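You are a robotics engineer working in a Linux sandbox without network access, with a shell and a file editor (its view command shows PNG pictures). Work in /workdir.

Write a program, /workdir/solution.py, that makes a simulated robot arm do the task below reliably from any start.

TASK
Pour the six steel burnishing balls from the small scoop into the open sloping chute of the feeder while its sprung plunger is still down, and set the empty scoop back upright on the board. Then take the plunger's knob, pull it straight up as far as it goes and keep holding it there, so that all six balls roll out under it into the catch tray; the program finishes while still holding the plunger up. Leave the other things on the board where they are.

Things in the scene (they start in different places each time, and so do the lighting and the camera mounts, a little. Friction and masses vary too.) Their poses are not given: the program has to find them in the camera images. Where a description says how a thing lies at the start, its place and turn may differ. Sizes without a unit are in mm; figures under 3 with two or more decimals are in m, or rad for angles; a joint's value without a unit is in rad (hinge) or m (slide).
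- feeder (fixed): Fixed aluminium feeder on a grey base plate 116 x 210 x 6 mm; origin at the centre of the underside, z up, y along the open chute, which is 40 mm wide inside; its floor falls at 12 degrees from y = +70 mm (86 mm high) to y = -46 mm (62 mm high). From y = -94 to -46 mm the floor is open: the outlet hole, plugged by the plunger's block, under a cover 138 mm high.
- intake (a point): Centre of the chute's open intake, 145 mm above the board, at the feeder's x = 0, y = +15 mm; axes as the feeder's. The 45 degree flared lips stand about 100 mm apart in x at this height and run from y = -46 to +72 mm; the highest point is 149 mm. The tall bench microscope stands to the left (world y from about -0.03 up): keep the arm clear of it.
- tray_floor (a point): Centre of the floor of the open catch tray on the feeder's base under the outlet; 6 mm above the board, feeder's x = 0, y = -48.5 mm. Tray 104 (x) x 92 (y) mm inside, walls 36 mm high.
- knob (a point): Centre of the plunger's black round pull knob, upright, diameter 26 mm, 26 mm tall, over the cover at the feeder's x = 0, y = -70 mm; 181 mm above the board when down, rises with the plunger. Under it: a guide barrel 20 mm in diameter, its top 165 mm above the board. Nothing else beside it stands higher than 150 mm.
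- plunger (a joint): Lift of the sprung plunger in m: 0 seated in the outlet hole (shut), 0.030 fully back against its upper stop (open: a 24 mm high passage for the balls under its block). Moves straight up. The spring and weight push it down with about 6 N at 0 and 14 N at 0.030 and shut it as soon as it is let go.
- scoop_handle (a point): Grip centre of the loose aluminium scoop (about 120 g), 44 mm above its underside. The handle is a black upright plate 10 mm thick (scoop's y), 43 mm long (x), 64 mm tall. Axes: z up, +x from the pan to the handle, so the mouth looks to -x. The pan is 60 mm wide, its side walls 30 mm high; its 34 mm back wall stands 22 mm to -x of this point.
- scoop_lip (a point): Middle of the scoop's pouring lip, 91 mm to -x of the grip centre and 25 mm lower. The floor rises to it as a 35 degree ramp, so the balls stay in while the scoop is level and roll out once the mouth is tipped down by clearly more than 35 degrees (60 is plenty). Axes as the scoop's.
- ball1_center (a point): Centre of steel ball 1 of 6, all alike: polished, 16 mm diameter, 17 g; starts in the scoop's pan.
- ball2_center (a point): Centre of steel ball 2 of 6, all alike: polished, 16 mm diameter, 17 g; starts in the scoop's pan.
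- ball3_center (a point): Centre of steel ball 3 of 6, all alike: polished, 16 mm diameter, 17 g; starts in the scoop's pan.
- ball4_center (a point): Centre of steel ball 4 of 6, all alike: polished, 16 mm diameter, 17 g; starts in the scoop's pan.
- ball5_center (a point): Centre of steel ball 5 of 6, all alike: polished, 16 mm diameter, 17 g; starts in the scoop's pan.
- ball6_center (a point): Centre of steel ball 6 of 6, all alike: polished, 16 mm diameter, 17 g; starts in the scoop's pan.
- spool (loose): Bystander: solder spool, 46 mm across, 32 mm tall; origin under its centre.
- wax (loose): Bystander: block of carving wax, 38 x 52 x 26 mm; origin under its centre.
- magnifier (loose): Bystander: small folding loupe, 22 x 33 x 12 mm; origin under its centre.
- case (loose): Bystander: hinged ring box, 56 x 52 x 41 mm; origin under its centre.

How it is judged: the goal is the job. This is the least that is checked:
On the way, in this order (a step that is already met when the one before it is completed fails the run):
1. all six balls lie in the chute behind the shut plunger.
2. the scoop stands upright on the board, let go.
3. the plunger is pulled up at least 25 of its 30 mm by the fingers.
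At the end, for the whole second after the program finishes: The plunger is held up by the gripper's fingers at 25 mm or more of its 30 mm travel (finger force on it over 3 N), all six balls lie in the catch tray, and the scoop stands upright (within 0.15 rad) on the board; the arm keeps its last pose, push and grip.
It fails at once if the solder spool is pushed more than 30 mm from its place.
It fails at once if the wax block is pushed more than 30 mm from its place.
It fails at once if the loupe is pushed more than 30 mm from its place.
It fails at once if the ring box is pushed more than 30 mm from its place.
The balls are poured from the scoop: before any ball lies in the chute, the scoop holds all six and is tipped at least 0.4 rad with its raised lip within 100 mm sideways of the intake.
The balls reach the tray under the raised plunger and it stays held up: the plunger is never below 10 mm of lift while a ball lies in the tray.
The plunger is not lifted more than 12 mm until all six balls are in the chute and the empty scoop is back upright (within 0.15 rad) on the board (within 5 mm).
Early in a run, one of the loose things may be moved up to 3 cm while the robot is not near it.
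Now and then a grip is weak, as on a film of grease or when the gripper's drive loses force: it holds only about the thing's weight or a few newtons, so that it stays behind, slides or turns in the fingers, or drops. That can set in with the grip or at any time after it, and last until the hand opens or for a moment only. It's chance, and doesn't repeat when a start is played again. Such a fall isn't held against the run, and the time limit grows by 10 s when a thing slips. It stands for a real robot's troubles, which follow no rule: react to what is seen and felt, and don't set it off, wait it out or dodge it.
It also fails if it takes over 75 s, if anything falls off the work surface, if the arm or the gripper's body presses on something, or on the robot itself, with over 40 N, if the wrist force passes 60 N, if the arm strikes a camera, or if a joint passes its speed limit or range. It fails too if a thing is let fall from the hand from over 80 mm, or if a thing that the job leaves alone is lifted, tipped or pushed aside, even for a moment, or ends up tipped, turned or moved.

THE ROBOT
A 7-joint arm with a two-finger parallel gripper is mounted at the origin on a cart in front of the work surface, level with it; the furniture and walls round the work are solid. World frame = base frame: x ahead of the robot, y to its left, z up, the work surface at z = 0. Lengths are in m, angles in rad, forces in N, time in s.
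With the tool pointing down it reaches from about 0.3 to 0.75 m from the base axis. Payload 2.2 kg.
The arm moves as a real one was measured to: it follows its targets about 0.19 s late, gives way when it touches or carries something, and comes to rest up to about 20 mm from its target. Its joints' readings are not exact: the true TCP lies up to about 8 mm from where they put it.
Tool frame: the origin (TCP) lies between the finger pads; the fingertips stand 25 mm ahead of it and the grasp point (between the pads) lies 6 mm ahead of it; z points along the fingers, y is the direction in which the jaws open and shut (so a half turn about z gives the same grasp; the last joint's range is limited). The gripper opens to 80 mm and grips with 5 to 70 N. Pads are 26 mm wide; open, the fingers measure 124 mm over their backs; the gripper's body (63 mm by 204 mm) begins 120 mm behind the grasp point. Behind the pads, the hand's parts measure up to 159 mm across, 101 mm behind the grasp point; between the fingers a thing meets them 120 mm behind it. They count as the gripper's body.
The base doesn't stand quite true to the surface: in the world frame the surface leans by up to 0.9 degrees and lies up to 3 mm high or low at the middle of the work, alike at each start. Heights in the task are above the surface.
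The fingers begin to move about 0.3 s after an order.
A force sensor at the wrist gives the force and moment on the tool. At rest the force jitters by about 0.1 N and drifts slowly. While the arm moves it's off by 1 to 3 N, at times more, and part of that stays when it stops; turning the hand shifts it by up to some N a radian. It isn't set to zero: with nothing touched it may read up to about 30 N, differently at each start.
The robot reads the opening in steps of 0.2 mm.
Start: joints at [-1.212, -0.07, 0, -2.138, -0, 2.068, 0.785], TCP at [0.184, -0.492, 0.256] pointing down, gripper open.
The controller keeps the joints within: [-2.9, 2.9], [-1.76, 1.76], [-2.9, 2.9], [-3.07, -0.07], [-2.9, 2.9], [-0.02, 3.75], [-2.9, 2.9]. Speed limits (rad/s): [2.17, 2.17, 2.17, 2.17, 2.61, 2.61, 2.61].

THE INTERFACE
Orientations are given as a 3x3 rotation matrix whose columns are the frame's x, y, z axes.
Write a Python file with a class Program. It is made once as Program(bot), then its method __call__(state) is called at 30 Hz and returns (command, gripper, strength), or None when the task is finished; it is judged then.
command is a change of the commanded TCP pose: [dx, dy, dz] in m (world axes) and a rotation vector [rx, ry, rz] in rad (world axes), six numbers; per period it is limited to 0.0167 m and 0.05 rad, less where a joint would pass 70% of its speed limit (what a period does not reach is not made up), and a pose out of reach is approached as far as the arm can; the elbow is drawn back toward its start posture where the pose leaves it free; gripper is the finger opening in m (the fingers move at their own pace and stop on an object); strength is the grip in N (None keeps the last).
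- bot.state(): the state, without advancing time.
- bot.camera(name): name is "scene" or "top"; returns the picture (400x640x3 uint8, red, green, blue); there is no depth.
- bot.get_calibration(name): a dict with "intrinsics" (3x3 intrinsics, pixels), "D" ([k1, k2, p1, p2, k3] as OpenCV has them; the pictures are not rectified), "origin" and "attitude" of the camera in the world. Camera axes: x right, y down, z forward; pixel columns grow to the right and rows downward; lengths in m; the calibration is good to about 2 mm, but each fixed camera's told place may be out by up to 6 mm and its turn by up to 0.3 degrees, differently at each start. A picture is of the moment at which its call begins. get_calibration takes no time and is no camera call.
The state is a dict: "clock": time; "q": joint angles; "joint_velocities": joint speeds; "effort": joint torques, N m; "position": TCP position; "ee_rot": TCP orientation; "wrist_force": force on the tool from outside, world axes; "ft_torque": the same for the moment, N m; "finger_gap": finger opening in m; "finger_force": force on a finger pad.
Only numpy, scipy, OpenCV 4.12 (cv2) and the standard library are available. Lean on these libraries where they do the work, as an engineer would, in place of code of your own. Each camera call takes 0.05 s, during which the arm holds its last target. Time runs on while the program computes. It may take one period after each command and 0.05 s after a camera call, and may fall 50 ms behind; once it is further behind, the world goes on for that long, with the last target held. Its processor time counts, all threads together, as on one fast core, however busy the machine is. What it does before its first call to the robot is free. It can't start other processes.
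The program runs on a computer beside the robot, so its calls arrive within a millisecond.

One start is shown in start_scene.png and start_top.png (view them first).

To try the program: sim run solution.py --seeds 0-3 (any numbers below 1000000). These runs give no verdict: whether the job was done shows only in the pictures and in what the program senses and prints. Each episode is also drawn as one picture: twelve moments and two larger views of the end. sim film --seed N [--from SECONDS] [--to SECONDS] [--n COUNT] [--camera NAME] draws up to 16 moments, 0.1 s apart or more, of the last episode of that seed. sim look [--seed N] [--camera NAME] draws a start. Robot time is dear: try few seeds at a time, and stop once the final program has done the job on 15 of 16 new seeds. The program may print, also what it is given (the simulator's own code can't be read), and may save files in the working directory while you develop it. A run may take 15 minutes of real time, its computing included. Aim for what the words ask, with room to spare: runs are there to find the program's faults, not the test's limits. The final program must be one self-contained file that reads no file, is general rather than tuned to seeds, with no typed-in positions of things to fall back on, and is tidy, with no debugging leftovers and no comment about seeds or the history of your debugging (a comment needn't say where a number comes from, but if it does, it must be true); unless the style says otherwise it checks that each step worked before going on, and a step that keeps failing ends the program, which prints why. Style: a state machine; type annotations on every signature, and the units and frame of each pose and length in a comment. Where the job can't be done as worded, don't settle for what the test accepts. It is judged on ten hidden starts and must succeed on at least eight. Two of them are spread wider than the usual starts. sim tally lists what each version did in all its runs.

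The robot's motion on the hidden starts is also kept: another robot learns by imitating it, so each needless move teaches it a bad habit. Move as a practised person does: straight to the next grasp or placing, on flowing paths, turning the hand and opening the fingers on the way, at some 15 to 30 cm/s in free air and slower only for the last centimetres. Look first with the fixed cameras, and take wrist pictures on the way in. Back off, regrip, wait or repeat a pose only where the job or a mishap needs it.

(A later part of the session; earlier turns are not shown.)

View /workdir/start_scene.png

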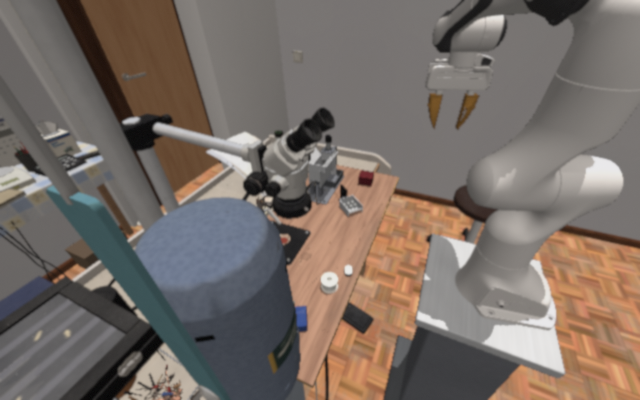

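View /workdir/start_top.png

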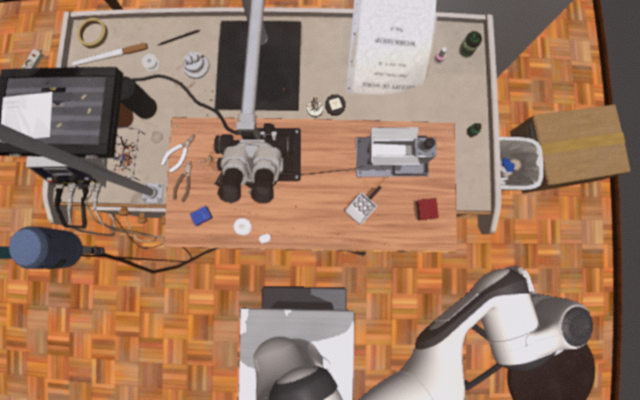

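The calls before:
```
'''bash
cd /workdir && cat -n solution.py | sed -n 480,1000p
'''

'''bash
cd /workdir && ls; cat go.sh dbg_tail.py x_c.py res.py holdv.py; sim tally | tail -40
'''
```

```text
   480	        yaw = start[3] + swing
   481	        grip = np.array([0.003 + 0.018 * max(np.sin(lean), 0), 0, height])      # fingertips clear the back wall
   482	        grasps.append(np.r_[on_board(scoop, grip), yaw, lean * np.sign(np.cos(yaw - scoop[2]))])
   483	    reaches = np.array([reach_route(start, grasp, sidestep) for grasp in grasps for sidestep in SIDESTEPS])
   484	    reach_cost, reach_gap, at_grasp = rate_routes(np.tile(q, (len(reaches), 1)), curve(reaches, 18), feeder)
   485	    pitches = np.abs(reaches[:, -1, 4])
   486	    reach_cost += 1.2 * pitches + 120 * reaches[:, -1, 2] + 6 * np.isin(pitches, np.abs(bad_pitches))
   487	    reach_cost = (reach_cost.reshape(len(grasps), -1) + 0.6 * SIDESTEPS.any(1))
   488	
   489	    outline = on_board(scoop, np.vstack([box((-91, -56, -22), (-31, 31), (0,)),
   490	                                         box((-91,), (-31, 0, 31), (30,)), HANDLE[4:]]))
   491	    owners, carries, loads = [], [], []
   492	    for index in np.argsort(reach_cost.min(1))[:9]:
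   493	        grasp, choice = grasps[index], reach_cost[index].argmin()
   494	        routes = carry_routes(grasp, SIDESTEPS[choice], scoop, feeder)
   495	        carries += routes
   496	        owners += [index * len(SIDESTEPS) + choice] * len(routes)
   497	        loads += [(outline - grasp[:3]) @ tool_rotation(grasp)] * len(routes)
   498	    carries = np.array(carries)
   499	    carry_cost, carry_gap, _ = rate_routes(at_grasp[owners], curve(carries, 26), feeder, np.array(loads), 4)
   500	    best = np.argmin(reach_cost.ravel()[owners] + 1.5 * carry_cost)
   501	    owner = owners[best]
   502	    return ScoopPlan(reaches[owner], carries[best], SIDESTEPS[owner % len(SIDESTEPS)],
   503	                     min(reach_gap[owner], carry_gap[best]))
   504	
   505	
   506	def plan_knob(q: Array, start: Array, sidestep: Array, feeder: Array, camera: Array) -> Array:
   507	    """Waypoints that draw the open fingers off the scoop's handle and put them round the knob.
   508	
   509	    The hand leans to the robot's right, by as little as lets the camera watch the chute.
   510	    """
   511	    leave = [waypoint(point[:5], min(2 * point[5], FAST)) for point in departure(start, sidestep)]
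   512	    routes = []
   513	    for away, lean, side, share in itertools.product(np.radians([45, 60, 75, 90]), (0.3, 0.45, 0.6), (1, -1), (0.3, 0)):
   514	        yaw = start[3] + wrap(away + (side < 0) * np.pi - start[3])
   515	        grasp = np.r_[on_board(feeder, KNOB_CENTRE) + [0, 0, 0.006], yaw, -side * lean]
   516	        above = raised(backed(grasp, 0.04), 0.05)
   517	        corner = leave[-1][:5] + share * (above - leave[-1][:5])
   518	        corner[2] = above[2]
   519	        routes.append([*leave, waypoint(corner), waypoint(above),
   520	                       waypoint(raised(backed(grasp, 0.015), 0.02), 0.11), waypoint(grasp, 0.05)])
   521	    routes = np.array(routes)
   522	    cost, _, q = rate_routes(np.tile(q, (len(routes), 1)), curve(routes, 24)[:, :-5], feeder)
   523	    for _ in range(3):
   524	        q, _ = step_towards(q, raised(routes[:, -1, :5], PLUNGER_TRAVEL))
   525	    cost += 3 * np.abs(routes[:, -1, 4]) + 4 * ~in_view(q, camera, on_board(feeder, CHUTE_END), 0.01)
   526	    return routes[np.argmin(cost)]
   527	
   528	
   529	# ---------------------------------------------------------------- servo
   530	
   531	class Servo:
   532	    """Turns a reference pose into commands, making up for the arm's uneven lag, friction and sag."""
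   533	
   534	    # A rough model of the arm's compliant controller, fitted to its recorded motion.
   535	    JOINT_STIFFNESS = np.diag([40.0, 30, 50, 25, 35, 25, 10])           # N m/rad
   536	    FLANGE_STIFFNESS = np.diag([450.0] * 3 + [20.0] * 3)                # N/m and N m/rad
   537	    DRAG = np.array([0.0, 3.3, 0.7, 2.7, 0, 0, 0])                      # N m s/rad beyond the common lag
   538	    FRICTION = np.array([1.3, 1.2, 1.1, 0.9, 0.6, 0.9, 0.5])            # N m
   539	    INERTIA = 0.007                                                     # s^2: mass over stiffness
   540	    LAG, GAIN = 0.18, 2.0                                               # s, 1/s
   541	    JOINT_RATE = 1.4                                                    # rad/s, below the controller's cut
   542	
   543	    def __init__(self, state: dict[str, Any]) -> None:
   544	        self.position, self.rotation = state["position"].copy(), state["ee_rot"].copy()   # as commanded
   545	        self.pose = np.r_[self.position, np.arctan2(self.rotation[1, 0], self.rotation[0, 0]), 0]
   546	        self.velocity = np.zeros(5)     # of the pose, per s
   547	        self.acceleration = np.zeros(3)  # of the position, m/s^2
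   548	        self.offset = np.zeros(2)       # [x, y] of the camera's world less the arm's, in use
   549	        self.offset_goal = np.zeros(2)  # the same, as last measured
   550	        self.integral = np.zeros(6)
   551	        self.trim = np.zeros(6)         # position and rotation vector added to the reference
   552	        self.stiff = True               # off in contact: the trim is frozen and the arm gives way
   553	        self.history = deque([(state["clock"], self.pose.copy())], maxlen=20)
   554	
   555	    def goal(self) -> Array:
   556	        """The reference pose as the joints measure it."""
   557	        return self.pose - np.r_[self.offset, 0, 0, 0]
   558	
   559	    def feed_forward(self, jac: Array) -> Array:
   560	        spin = self.velocity[3] * np.array([0, 0, 1]) + self.velocity[4] * turn(self.pose[3])[:, 1]
   561	        rates = joint_motion(jac, np.r_[self.velocity[:3], LEVER * spin])
   562	        torque = self.DRAG * rates + self.FRICTION * np.tanh(rates / 0.06)
   563	        to_flange = -FLANGE_DEPTH * tool_rotation(self.pose)[:, 2:]
   564	        flange = np.r_[jac[:3] + np.cross(jac[3:] / LEVER, to_flange, axis=0), jac[3:] / LEVER]
   565	        lead = jac @ np.linalg.solve(self.JOINT_STIFFNESS + flange.T @ self.FLANGE_STIFFNESS @ flange, torque)
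   566	        return np.r_[lead[:3] + self.INERTIA * self.acceleration, lead[3:] / LEVER]
   567	
   568	    def update_trim(self, state: dict[str, Any], jac: Array) -> None:
   569	        times, poses = zip(*self.history)
   570	        due = np.array([np.interp(state["clock"] - self.LAG, times, column) for column in np.transpose(poses)])
   571	        twist = Rotation.from_matrix(tool_rotation(due) @ state["ee_rot"].T).as_rotvec()
   572	        error = np.r_[due[:3] - state["position"], 0.6 * twist]
   573	        limit = np.repeat([0.03, 0.06], 3)
   574	        self.integral = np.clip(self.integral + self.GAIN * PERIOD * error, -limit, limit)
   575	        self.trim += 0.6 * (self.integral + self.feed_forward(jac) - self.trim)
   576	
   577	    def command(self, state: dict[str, Any]) -> Array:
   578	        self.offset += 0.2 * (self.offset_goal - self.offset)
   579	        goal = self.goal()
   580	        if state["clock"] - self.history[-1][0] > 1.5 * PERIOD:     # the last target was held meanwhile
   581	            self.history.append((state["clock"] - PERIOD, self.history[-1][1]))
   582	        self.history.append((state["clock"], goal))
   583	        jac = jacobian(*link_frames(state["q"][None]))[0]
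   584	        if self.stiff:
   585	            self.update_trim(state, jac)
   586	        move = goal[:3] + self.trim[:3] - self.position
   587	        aim = Rotation.from_rotvec(self.trim[3:]).as_matrix() @ tool_rotation(goal)
   588	        spin = Rotation.from_matrix(aim @ self.rotation.T).as_rotvec()
   589	        rate = np.abs(joint_motion(jac, np.r_[move, LEVER * spin])).max() / PERIOD
   590	        share = 1 / max(1, np.linalg.norm(move) / 0.0165, np.linalg.norm(spin) / 0.0495, rate / self.JOINT_RATE)
   591	        self.position += share * move
   592	        self.rotation = Rotation.from_rotvec(share * spin).as_matrix() @ self.rotation
   593	        return share * np.r_[move, spin]
   594	
   595	
   596	# ---------------------------------------------------------------- state machine
   597	
   598	class Step(Enum):
   599	    SURVEY = auto()
   600	    REACH_SCOOP = auto()
   601	    BACK_OFF = auto()
   602	    GRIP_SCOOP = auto()
   603	    POUR = auto()
   604	    REGRIP_SCOOP = auto()
   605	    SET_DOWN = auto()
   606	    LEVEL_SCOOP = auto()
   607	    RELEASE = auto()
   608	    REACH_KNOB = auto()
   609	    GRIP_KNOB = auto()
   610	    PULL = auto()
   611	    HOLD = auto()
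   612	    FREE_BALLS = auto()
   613	    REGRIP_KNOB = auto()
   614	    DONE = auto()
   615	
   616	
   617	class GiveUp(Exception):
   618	    """The job cannot go on; the message says why."""
   619	
   620	
   621	Action = Generator[None, None, Any]     # yields once per control period
   622	Handler = Generator[None, None, Step]   # the same, and returns the next step
   623	
   624	GRIP_FORCE, LOOSE_GRIP = 70.0, 5.0      # N
   625	BUMP_FORCE = 9.0                        # N: well above the sensor's error in motion
   626	HOLD_FORCE = 22.0                       # N: more than the spring gives, so the plunger is at its stop
   627	MAX_MISHAPS = 4                         # per step
   628	
   629	
   630	class Program:
   631	    def __init__(self, bot: Any) -> None:
   632	        self.bot = bot
   633	        self.state = bot.state()
   634	        self.servo = Servo(self.state)
   635	        self.home = self.servo.pose.copy()
   636	        self.opening, self.strength = 0.08, GRIP_FORCE
   637	        self.wrenches: deque[Array] = deque(maxlen=20)      # recent wrist force (N) and moment (N m)
   638	        self.unloaded = np.zeros(6)                         # the same just before the last grip
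   639	        self.gripped_at = np.zeros(3)                       # TCP position at the last grip
   640	        self.feeder: Array | None = None                    # spot
   641	        self.scoop: Array | None = None                     # spot
   642	        self.plan: ScoopPlan | None = None
   643	        self.knob_grasp = np.zeros(5)                       # pose
   644	        self.bad_pitches: list[float] = []
   645	        self.poured = False
   646	        self.balls_in_chute: list[bool] = []                # what each clear view after the pour showed
   647	        self.scoop_upright: list[bool] = []
   648	        self.offsets: deque[Array] = deque(maxlen=3)        # latest camera offsets [x, y]
   649	        self.next_look = 0.0
   650	        self.mishaps: Counter[Step] = Counter()
   651	        self.step = self.step_before = Step.SURVEY
   652	        self.machine = self.run()
   653	
   654	    def __call__(self, state: dict[str, Any]) -> tuple[Array, float, float] | None:
   655	        self.state = state
   656	        self.wrenches.append(np.r_[state["wrist_force"], state["ft_torque"]])
   657	        try:
   658	            next(self.machine)
   659	        except StopIteration:
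   660	            print("Done: the plunger is held at its upper stop.")
   661	            return None
   662	        except GiveUp as reason:
   663	            print(f"Gave up in {self.step.name}: {reason}.")
   664	            return None
   665	        return self.servo.command(self.state), self.opening, self.strength
   666	
   667	    def run(self) -> Action:
   668	        while self.step is not Step.DONE:
   669	            self.step_before, self.step = self.step, (yield from getattr(self, self.step.name.lower())())
   670	
   671	    def retry(self, reason: str, step: Step) -> Step:
   672	        """Note a mishap and go to the step that mends it, unless this step keeps failing."""
   673	        self.mishaps[self.step] += 1
   674	        if self.mishaps[self.step] > MAX_MISHAPS:
   675	            raise GiveUp(reason)
   676	        print(f"{self.state['clock']:.1f} s, {self.step.name}: {reason}.")
   677	        return step
   678	
   679	    # -- sensing
   680	
   681	    def look(self) -> Picture:
   682	        """Take a top picture and use the wrist's cap in it to tie the camera to the arm."""
   683	        state = self.bot.state()
   684	        picture = Picture(self.bot.camera("top"), self.bot.get_calibration("top"), state)
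   685	        offset = picture.camera_offset()
   686	        if offset is not None:
   687	            self.offsets.append(offset)
   688	            self.servo.offset_goal = np.mean(self.offsets, axis=0)
   689	        self.state = self.bot.state()
   690	        self.next_look = self.state["clock"] + 0.45
   691	        return picture
   692	
   693	    def look_due(self) -> bool:
   694	        return self.state["clock"] >= self.next_look
   695	
   696	    def wrench(self, count: int) -> Array:
   697	        """Mean of the last few wrist readings."""
   698	        return np.mean(list(self.wrenches)[-count:], axis=0)
   699	
   700	    def pull_force(self) -> float:
   701	        """Downward force on the hand since before the grip, N."""
   702	        return self.unloaded[2] - self.wrench(2)[2]
   703	
   704	    def bumped(self) -> bool:
   705	        change = self.wrench(2) - np.median(self.wrenches, axis=0)
   706	        return np.linalg.norm(change[:3]) > BUMP_FORCE
   707	
   708	    def tcp(self) -> Array:
   709	        return self.state["position"] + np.r_[self.servo.offset, 0]
   710	
   711	    def rise(self) -> float:
   712	        return self.tcp()[2] - self.gripped_at[2]
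   713	
   714	    def holding(self, gaps: tuple[float, float]) -> bool:
   715	        return gaps[0] < self.state["finger_gap"] < gaps[1]
   716	
   717	    def grip_is_firm(self) -> bool:
   718	        return self.state["finger_force"] > 0.5 * GRIP_FORCE
   719	
   720	    # -- moving
   721	
   722	    def wait(self, seconds: float, until: Callable[[], Any] = lambda: None) -> Action:
   723	        """Stand for a time, or until `until` reports something, which is then returned."""
   724	        end = self.state["clock"] + seconds
   725	        while not (event := until()) and self.state["clock"] < end:
   726	            yield
   727	        return event
   728	
   729	    def follow(self, waypoints: Sequence[Array], until: Callable[[], Any] = lambda: None) -> Action:
   730	        """Move along waypoints, or until `until` reports something, which is then returned."""
   731	        poses = trajectory(np.array(waypoints), self.state["q"])
   732	        velocities = np.gradient(poses, PERIOD, axis=0)
   733	        accelerations = np.gradient(velocities[:, :3], PERIOD, axis=0)
   734	        self.servo.stiff = True
   735	        event = None
   736	        for sample in zip(poses, velocities, accelerations):
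   737	            if event := until():
   738	                break
   739	            self.servo.pose, self.servo.velocity, self.servo.acceleration = sample
   740	            yield
   741	        self.servo.velocity, self.servo.acceleration = np.zeros(5), np.zeros(3)
   742	        return event
   743	
   744	    def halt(self) -> None:
   745	        """Drop what the arm has not yet followed."""
   746	        self.servo.pose = np.r_[self.tcp(), self.servo.pose[3:]]
   747	
   748	    def close_on_arrival(self, grasp: Array) -> None:
   749	        """The fingers are slow to start, so they get their order just before the hand is there."""
   750	        if np.linalg.norm(self.servo.pose[:3] - grasp[:3]) < 0.005:
   751	            self.opening = 0.0
   752	
   753	    def close(self, gaps: tuple[float, float]) -> Action:
   754	        self.opening, self.strength = 0.0, GRIP_FORCE
   755	        yield from self.wait(1.0, lambda: self.state["finger_gap"] < gaps[1] + 0.008)
   756	        self.unloaded = np.median(list(self.wrenches)[-8:], axis=0)
   757	        self.servo.stiff = False
   758	        yield from self.wait(0.5, self.grip_is_firm)
   759	        yield
   760	        self.gripped_at = self.tcp()
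   761	
   762	    def open(self, opening: float, until_gap: float) -> Action:
   763	        self.opening, self.strength = opening, GRIP_FORCE
   764	        if not (yield from self.wait(1.5, lambda: self.state["finger_gap"] > until_gap)):
   765	            raise GiveUp("the fingers do not open")
   766	        self.wrenches = deque([self.wrenches[-1]], maxlen=self.wrenches.maxlen)
   767	
   768	    # -- the scoop
   769	
   770	    def survey(self) -> Handler:
   771	        """Find the feeder and the scoop, and plan the way."""
   772	        picture = self.look()
   773	        if self.feeder is None:
   774	            self.feeder = picture.find_feeder()
   775	        scoop = picture.find_scoop()
   776	        if self.feeder is None or scoop is None:
   777	            yield from self.wait(0.3)
   778	            missing = "the feeder" if self.feeder is None else "an upright scoop"
   779	            return self.retry(f"cannot see {missing} on the board", Step.SURVEY)
   780	        self.scoop = scoop
   781	        return Step.REACH_KNOB if self.poured else Step.REACH_SCOOP
   782	
   783	    def scoop_moved(self) -> bool:
   784	        """Look for the scoop again while it is in view, and note where it is if that has changed."""
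   785	        picture = self.look()
   786	        if not picture.shows(on_board(self.scoop, SCOOP_PLACE), 0.008):
   787	            self.next_look = np.inf
   788	            return False
   789	        spot = picture.refind_scoop(self.scoop)
   790	        if spot is None or np.abs(on_board(spot, HANDLE) - on_board(self.scoop, HANDLE)).max() < 0.004:
   791	            return False
   792	        self.scoop = spot
   793	        return True
   794	
   795	    def reach_scoop(self) -> Handler:
   796	        """Bring the open fingers round the handle, watching the scoop on the way."""
   797	        self.plan = plan_scoop(self.state["q"], self.servo.pose, self.scoop, self.feeder, self.bad_pitches)
   798	        if self.plan.clearance < -0.015:
   799	            raise GiveUp("there is no room for the hand at the scoop")
   800	        self.opening = self.plan.opening
   801	        self.next_look = self.bot.state()["clock"] + 0.6
   802	
   803	        def watch() -> str | None:
   804	            if self.look_due() and self.servo.pose[2] > 0.085 and self.scoop_moved():
   805	                return "moved"
   806	            self.close_on_arrival(self.plan.grasp)
   807	            return "bump" if self.bumped() else None
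   808	
   809	        event = yield from self.follow(self.plan.reach, watch)
   810	        if event == "moved":
   811	            return self.retry("the scoop has moved", Step.REACH_SCOOP)
   812	        if event:
   813	            self.bad_pitches.append(self.plan.grasp[4])
   814	            return self.retry("the hand bumped into something", Step.BACK_OFF)
   815	        return Step.GRIP_SCOOP
   816	
   817	    def back_off(self) -> Handler:
   818	        """Draw the open hand up and aside until the camera has a clear view of the board."""
   819	        self.halt()
   820	        yield from self.open(self.plan.opening, 0.015)
   821	        leave = departure(self.servo.pose, self.plan.sidestep)
   822	        high = leave[-1].copy()
   823	        high[2] = max(high[2], self.home[2])
   824	        yield from self.follow([*leave, high, waypoint(self.home)])
   825	        return Step.SURVEY
   826	
   827	    def grip_scoop(self) -> Handler:
   828	        yield from self.close(HANDLE_GAPS)
   829	        if not self.holding(HANDLE_GAPS):
   830	            return self.retry("the handle is not between the fingers", Step.BACK_OFF)
   831	        if not self.grip_is_firm():
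   832	            return self.retry("the grip is weak", Step.REGRIP_SCOOP)
   833	        return Step.POUR
   834	
   835	    def pour(self) -> Handler:
   836	        """Lift the scoop, weighing it as it leaves the board, swing it over the intake and tip it."""
   837	        readings: list[Array] = []
   838	        weighed = False
   839	
   840	        def watch() -> str | None:
   841	            nonlocal weighed
   842	            if not self.holding(HANDLE_GAPS):
   843	                return "lost"
   844	            if not self.grip_is_firm() and self.rise() < 0.10:
   845	                return "slip"
   846	            if not weighed and self.rise() > 0.0015:
   847	                readings.append(self.wrenches[-1] - self.unloaded)
   848	                weighed = self.rise() > 0.012
   849	                if weighed and not self.carries_scoop(np.mean(readings, axis=0)):
   850	                    return "slip"
   851	            return None
   852	
   853	        event = (yield from self.follow(self.plan.carry, watch)) or (yield from self.wait(0.5, watch))
   854	        if event == "slip":
   855	            return self.retry("the scoop slips in the fingers", Step.REGRIP_SCOOP)
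   856	        if event:
   857	            return self.retry("the scoop has dropped", Step.BACK_OFF)
   858	        self.poured = True
   859	        return Step.SET_DOWN
   860	
   861	    def carries_scoop(self, load: Array) -> bool:
   862	        """Whether a change of the wrist reading says that the scoop has come up level.
   863	
   864	        If it turns or slides in the fingers, the board goes on bearing half its weight or more.
   865	        After two such alarms only a clear lack of weight counts.
   866	        """
   867	        back, across = turn(self.scoop[2])[:, :2].T
   868	        lever = TOOL_LENGTH * self.state["ee_rot"][:, 2] @ back     # sensor to TCP, along the scoop's x
   869	        felt = np.array([-load[2], -load[3:] @ across])             # weight N, mouth-down moment N m
   870	        if self.mishaps[Step.POUR] >= 2:
   871	            return felt[0] > 1.0
   872	        level, dragging = np.array([2.6, 2.4 * (0.04 - lever)]), np.array([1.4, -0.04 - 1.3 * lever])
   873	        noise = np.array([0.45, 0.05])
   874	        print("WEIGH", felt.round(2), level.round(2), dragging.round(2))
   875	        return np.linalg.norm((felt - level) / noise) < np.linalg.norm((felt - dragging) / noise)
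   876	
   877	    def regrip_scoop(self) -> Handler:
   878	        """Lower the scoop back on to the board and let go, ready for a fresh grip."""
   879	        over = raised(self.plan.grasp, min(self.servo.pose[2] - self.plan.grasp[2], 0.05))
   880	        yield from self.follow([waypoint(self.servo.pose), waypoint(over, 0.15), waypoint(self.plan.grasp, 0.06)])
   881	        yield from self.open(self.plan.opening, 0.015)
   882	        return Step.GRIP_SCOOP if self.mishaps[Step.POUR] < 2 else Step.BACK_OFF
   883	
   884	    def set_down(self) -> Handler:
   885	        """Carry the empty scoop back the way it came and lower it until the board is felt."""
   886	        route = self.plan.carry[::-1].copy()
   887	        route[:, 5] = *[FAST] * (len(route) - 3), 0.2, 0.10, 0.05
   888	        route[-1, 2] = self.gripped_at[2] - 0.007
   889	
   890	        def watch() -> str | None:
   891	            if not self.holding(HANDLE_GAPS):
   892	                return "lost"
   893	            needed = 1.5 + 20 * np.linalg.norm(self.servo.velocity[:3])
   894	            return "touch" if self.rise() < 0.07 and -self.pull_force() > needed else None
   895	
   896	        event = (yield from self.follow(route, watch)) or (yield from self.wait(0.5, watch))
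   897	        print("TOUCH", event, round(self.rise(), 4), round(self.pull_force(), 1))
   898	        if event == "lost":
   899	            return self.retry("the scoop has dropped", Step.BACK_OFF)
   900	        if self.rise() > 0.010:
   901	            return self.retry("the scoop has shifted in the fingers and touches early", Step.LEVEL_SCOOP)
   902	        return Step.RELEASE
   903	
   904	    def level_scoop(self) -> Handler:
   905	        """Stand a drooping scoop on its front edge and let it pivot level in a loose grip."""
   906	        tips = np.linspace(0, 1.0, 9)
   907	        edge_to_tcp = (self.plan.grasp[:3] - on_board(self.scoop, LIP * [1, 1, 0])) @ turn(self.scoop[2])
   908	        arc = turn(self.scoop[2], -tips) @ edge_to_tcp
   909	        arc = arc[:np.searchsorted(arc[:, 2] - arc[0, 2], self.rise()) + 1] - arc[0]
   910	        poses = (self.plan.grasp + np.c_[arc, np.zeros((len(arc), 2))])[::-1]
   911	        self.halt()
   912	        yield from self.follow([waypoint(pose, 0.12) for pose in
   913	                                (self.servo.pose, raised(self.servo.pose, 0.02), raised(poses[0], 0.02), poses[0])])
   914	        self.strength = LOOSE_GRIP
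   915	        yield from self.wait(0.3)
   916	        yield from self.follow([waypoint(pose, 0.07) for pose in poses], lambda: -self.pull_force() > 15)
   917	        yield from self.wait(0.3)
   918	        return Step.RELEASE
   919	
   920	    def release(self) -> Handler:
   921	        """Let go of the scoop; the pause serves to look for the balls in the chute."""
   922	        self.halt()
   923	        self.servo.stiff = False
   924	        self.opening, self.strength = self.plan.opening, GRIP_FORCE
   925	        yield
   926	        self.inspect()
   927	        yield from self.open(self.plan.opening, 0.0105)
   928	        return Step.REACH_KNOB
   929	
   930	    def inspect(self) -> None:
   931	        """Take a picture and note whatever it shows of the balls and of the empty scoop."""
   932	        picture = self.look()
   933	        if picture.shows(on_board(self.feeder, CHUTE_END), 0.008):
   934	            seen = picture.ball_contrast(self.feeder, 0.006) > BALL_CONTRAST
   935	            if seen or picture.chute_is_lit(self.feeder):       # in deep shade the balls may not show
   936	                self.balls_in_chute.append(seen)
   937	        if not any(self.scoop_upright) and picture.shows(on_board(self.scoop, SCOOP_PLACE), 0.012):
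   938	            self.scoop_upright.append(picture.refind_scoop(self.scoop) is not None)
   939	
   940	    # -- the plunger
   941	
   942	    def reach_knob(self) -> Handler:
   943	        """Bring the open fingers round the knob, checking the work so far on the way."""
   944	        camera = self.bot.get_calibration("top")["origin"]
   945	        route = plan_knob(self.state["q"], self.servo.pose, self.plan.sidestep, self.feeder, camera)
   946	        self.knob_grasp = route[-1, :5]
   947	        self.next_look = self.state["clock"] + 1.4
   948	
   949	        def watch() -> bool:
   950	            if self.tcp()[2] > 0.17 and self.opening:
   951	                self.opening = KNOB_OPENING
   952	            if self.look_due() and np.linalg.norm(self.servo.pose[:3] - self.knob_grasp[:3]) > 0.05:
   953	                self.inspect()
   954	                self.next_look += 0.2
   955	            self.close_on_arrival(self.knob_grasp)
   956	            return self.bumped()
   957	
   958	        if (yield from self.follow(route, watch)):
   959	            return self.retry("the hand bumped into something", Step.REGRIP_KNOB)
   960	        return Step.GRIP_KNOB
   961	
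   962	    def grip_knob(self) -> Handler:
   963	        if self.step_before is Step.REACH_KNOB:
   964	            self.inspect()
   965	        print("SEEN", self.balls_in_chute, self.scoop_upright)
   966	        if self.balls_in_chute and not any(self.balls_in_chute):
   967	            raise GiveUp("there are no balls in the chute")
   968	        if len(self.scoop_upright) > 1 and not any(self.scoop_upright):
   969	            raise GiveUp("the scoop does not stand upright on the board")
   970	        yield from self.close(KNOB_GAPS)
   971	        if not self.holding(KNOB_GAPS):
   972	            return self.retry("the knob is not between the fingers", Step.REGRIP_KNOB)
   973	        if not self.grip_is_firm():
   974	            return self.retry("the grip is weak", Step.REGRIP_KNOB)
   975	        return Step.PULL
   976	
   977	    def knob_slipped(self) -> bool:
   978	        """Whether the hand has risen without the pull that the spring should give."""
   979	        if self.rise() < 0.008:
   980	            return not (self.holding(KNOB_GAPS) and self.grip_is_firm())
   981	        least = np.interp(self.rise(), (0.008, PLUNGER_TRAVEL), (2.5, 7.5))
   982	        return not self.holding(KNOB_GAPS) or self.pull_force() < least
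   983	
   984	    def draw(self, speed: float) -> None:
   985	        """Raise the reference by one period's worth of `speed` (m/s), yielding to any sideways force."""
   986	        sideways = (self.wrench(2) - self.unloaded)[:2]
   987	        self.servo.pose = self.servo.pose + PERIOD * np.r_[0.002 * sideways, speed, 0, 0]
   988	
   989	    def pull(self) -> Handler:
   990	        """Draw the compliant arm up until the plunger's stop is felt."""
   991	        end = self.state["clock"] + 4
   992	        # After a slip the plunger may rest on a ball, with less of its travel left.
   993	        travel = 0.003 if self.mishaps[Step.PULL] or self.mishaps[Step.HOLD] else 0.9 * PLUNGER_TRAVEL
   994	        while self.pull_force() < HOLD_FORCE - 2 or self.rise() < travel:
   995	            if self.knob_slipped():
   996	                return self.retry("the knob has slipped", Step.REGRIP_KNOB)
   997	            if self.state["clock"] > end or self.pull_force() > 34:
   998	                return self.retry("the plunger does not reach its stop", Step.REGRIP_KNOB)
   999	            self.draw(0.08 if self.rise() < 0.02 and self.pull_force() < 15 else 0.035)
  1000	            yield
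```

```text
a.png
balls.py
cal.py
caps.py
d
data
dbg.py
dbg_tail.py
ex.pkl
ex.py
go.sh
grab.py
holdv.py
ident.py
ident2.py
ident3.py
kin.py
m.png
m_scene.png
m_top.png
moved.py
per.py
pics
pl.py
plot.py
res.py
runs
solution.py
start_scene.png
start_top.png
still.py
sur.py
t19.py
tplan.py
v1.py
view.py
vis.py
x_a.py
x_b.py
x_c.py
x_d.py
x_hold.py
#!/bin/bash
cat solution.py dbg_tail.py $EXTRA > dbg.py; mkdir -p runs
for i in "$@"; do sim run dbg.py --seeds $i | grep -v '^1 run'; mv d/last.pkl runs/$i.pkl; done

import pickle, os, time
_P=Program
class Program(_P):
    def __init__(s,bot):
        s.log=[];s.pics=[];s.last=None;s.after=None;s.ph='X'
        class B:
            state=staticmethod(bot.state);get_calibration=staticmethod(bot.get_calibration)
            @staticmethod
            def camera(n):
                st=bot.state();im=bot.camera(n);s.pics.append((n,im,bot.get_calibration(n),st,s.step.name));return im
        super().__init__(B)
    def save(s):
        os.makedirs('d',exist_ok=True)
        pickle.dump(dict(log=s.log,pics=s.pics,feeder=s.feeder,scoop=s.scoop,grasp=s.plan.reach[-1] if s.plan else None),open('d/last.pkl','wb'))
    def peek(s):
        # development only: after the job, let go and uncover the feeder for a picture
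        s.bot.camera('scene');yield from s.wait(.1);s.halt();yield from s.open(.06,.03)
        p=s.servo.pose;yield from s.follow([waypoint(p),waypoint(raised(p,.09)),waypoint(p+[-.12,-.12,.09,0,0]),waypoint(np.r_[.36,-.47,.28,p[3],0])])
        s.bot.camera('top');s.bot.camera('scene')
    def __call__(s,st):
        if s.after:
            s.state=st
            try: next(s.after)
            except StopIteration: s.save();return None
            return s.servo.command(s.state),s.opening,s.strength
        if 'inject' in globals(): inject(s,st)
        r=super().__call__(st)
        if s.step is not s.last:
            if s.step.name[:4] in('GRIP','DONE','REGR','BACK','LEVE','RELE'):print(f"{st['clock']:.2f} {s.step.name} gap {st['finger_gap']*1e3:.1f} off {np.round(s.servo.offset*1e3,1)} err {np.round((s.tcp()-s.servo.pose[:3])*1e3,1)}")
            if s.step.name in('POUR','PULL'):print(f"   {s.step.name} err {np.round((s.tcp()-s.servo.pose[:3])*1e3,1)} gap {st['finger_gap']*1e3:.1f}")
            s.last=s.step
        s.log.append((st,s.servo.goal(),s.servo.trim.copy(),s.step.name))
        if r is None:
            s.save()
            if s.step is Step.DONE and PEEK: s.after=s.peek();return np.zeros(6),s.opening,s.strength
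        elif 'tamper' in globals(): r=tamper(s,st,r)
        return r
PEEK=False
# the scoop is believed 27 mm off sideways and the re-look is blind: bump or miss, then recovery
_sv=Program.survey;_sm=Program.scoop_moved
def _s(s):
    r=yield from _sv(s)
    if not hasattr(s,'i1'): s.i1=1;s.scoop=s.scoop+np.r_[(turn(s.scoop[2])@np.array(OFF))[:2],0]
    else: s.i1=2
    return r
Program.survey=_s
Program.scoop_moved=lambda s:_sm(s) and s.i1==2 if s.i1==2 else (s.look() and False)
OFF=(0,.022,0)
import pickle,sys
from solution import *
rows=[]
def orth(p,spot,xs,ys,z,r=.0005):
    X,Y=np.meshgrid(np.arange(xs[1],xs[0],-r),np.arange(ys[1],ys[0],-r),indexing='ij')
    return cv2.remap(p.rgb,p.project(on_board(spot,np.stack([X,Y,X*0+z],-1))).astype(np.float32),None,cv2.INTER_CUBIC)[...,::-1]
def pic(x):
    p=Picture(*x[1:4]);p.rgb=x[1];return p
for f in sys.argv[1:]:
    d=pickle.load(open(f'runs/{f}.pkl','rb'));P=[x for x in d['pics'] if x[0]=='top']
    rel=[x for x in P if x[4] in('RELEASE','REACH_KNOB')] or P[-1:]
    pts=on_board(d['feeder'],box((-10,15),(-40,10),(75,)))
    rel=max(rel,key=lambda x:pic(x).shows(pts,.008))
    t=[orth(pic(x),d['feeder'],(-.06,.05),(-.08,.06),.075) for x in(rel,P[-1])]+[orth(pic(P[-1]),d['scoop'],(-.11,.04),(-.06,.06),.02,.00068)]
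    t=[cv2.resize(a,(a.shape[1]*220//a.shape[0],220)) for a in t]+[cv2.resize(P[-1][1][90:270,230:480,::-1],(260,220))]
    a=np.hstack(t).copy();cv2.putText(a,f,(3,20),0,.7,(0,255,0),2);rows.append(cv2.resize(a,(990,220)))
if len(rows)%2:rows.append(rows[0]*0)
cv2.imwrite('a.png',np.vstack([np.hstack(rows[k:k+2]) for k in range(0,len(rows),2)]))
import pickle,sys
from solution import *
rows=[]
for f in sys.argv[1:]:
    d=pickle.load(open(f'runs/{f}.pkl','rb'));P=[x for x in d['pics'] if x[0]=='top']
    H=[x for x in P if x[4] in('GRIP_KNOB','HOLD')];H=([P[0]]+[x for x in P if x[4]=='RELEASE'][:1]+H[:7]+H[7:][-1:]+[P[-1]]*9)[:10]
    X,Y=np.meshgrid(np.arange(.035,-.06,-.0005),np.arange(.03,-.06,-.0005),indexing='ij')
    t=[cv2.remap(x[1],Picture(*x[1:4]).project(on_board(d['feeder'],np.stack([X,Y,X*0+.072],-1))).astype(np.float32),None,cv2.INTER_CUBIC)[...,::-1].copy() for x in H]
    for a,x in zip(t,H):cv2.putText(a,f"{f} {x[3]['clock']:.1f}",(3,185),0,.5,(0,255,0),1)
    rows.append(np.hstack(t))
cv2.imwrite('a.png',np.vstack(rows))
versions 1-3: 27 runs
version 4, dbg.py: 1 runs, on seeds 7; peak wrist force 25 N, highest fall 86 mm, largest shift of a thing to be left alone 0 mm
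version 5, dbg.py: 1 runs, on seeds 7; peak wrist force 23 N, highest fall 99 mm, largest shift of a thing to be left alone 0 mm
version 6, dbg.py: 2 runs, on seeds 4,13; peak wrist force 22 N, highest fall 86 mm, largest shift of a thing to be left alone 0 mm
version 7, dbg.py: 3 runs, on seeds 10,13,16; peak wrist force 23 N, highest fall 101 mm, largest shift of a thing to be left alone 0 mm
version 8, dbg.py: 6 runs, on seeds 8,12,15-16,19,21; peak wrist force 24 N, highest fall 82 mm, largest shift of a thing to be left alone 0 mm
version 9, still.py: 8 runs, on seeds 100-107; peak wrist force 0 N, highest fall 0 mm, largest shift of a thing to be left alone 0 mm
version 10, dbg.py: 6 runs, on seeds 15,19,24-27; peak wrist force 25 N, highest fall 100 mm, largest shift of a thing to be left alone 0 mm
version 11, dbg.py: 1 runs, on seeds 7; peak wrist force 36 N, highest fall 94 mm, largest shift of a thing to be left alone 0 mm
version 12, dbg.py: 1 runs, on seeds 1; peak wrist force 24 N, highest fall 72 mm, largest shift of a thing to be left alone 0 mm
version 13, dbg.py: 1 runs, on seeds 10; peak wrist force 34 N, highest fall 87 mm, largest shift of a thing to be left alone 0 mm
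version 14, dbg.py: 1 runs, on seeds 3; peak wrist force 21 N, highest fall 72 mm, largest shift of a thing to be left alone 0 mm
version 15, dbg.py: 1 runs, on seeds 0; peak wrist force 22 N, highest fall 83 mm, largest shift of a thing to be left alone 0 mm
The program as it stands hasn't run.
```

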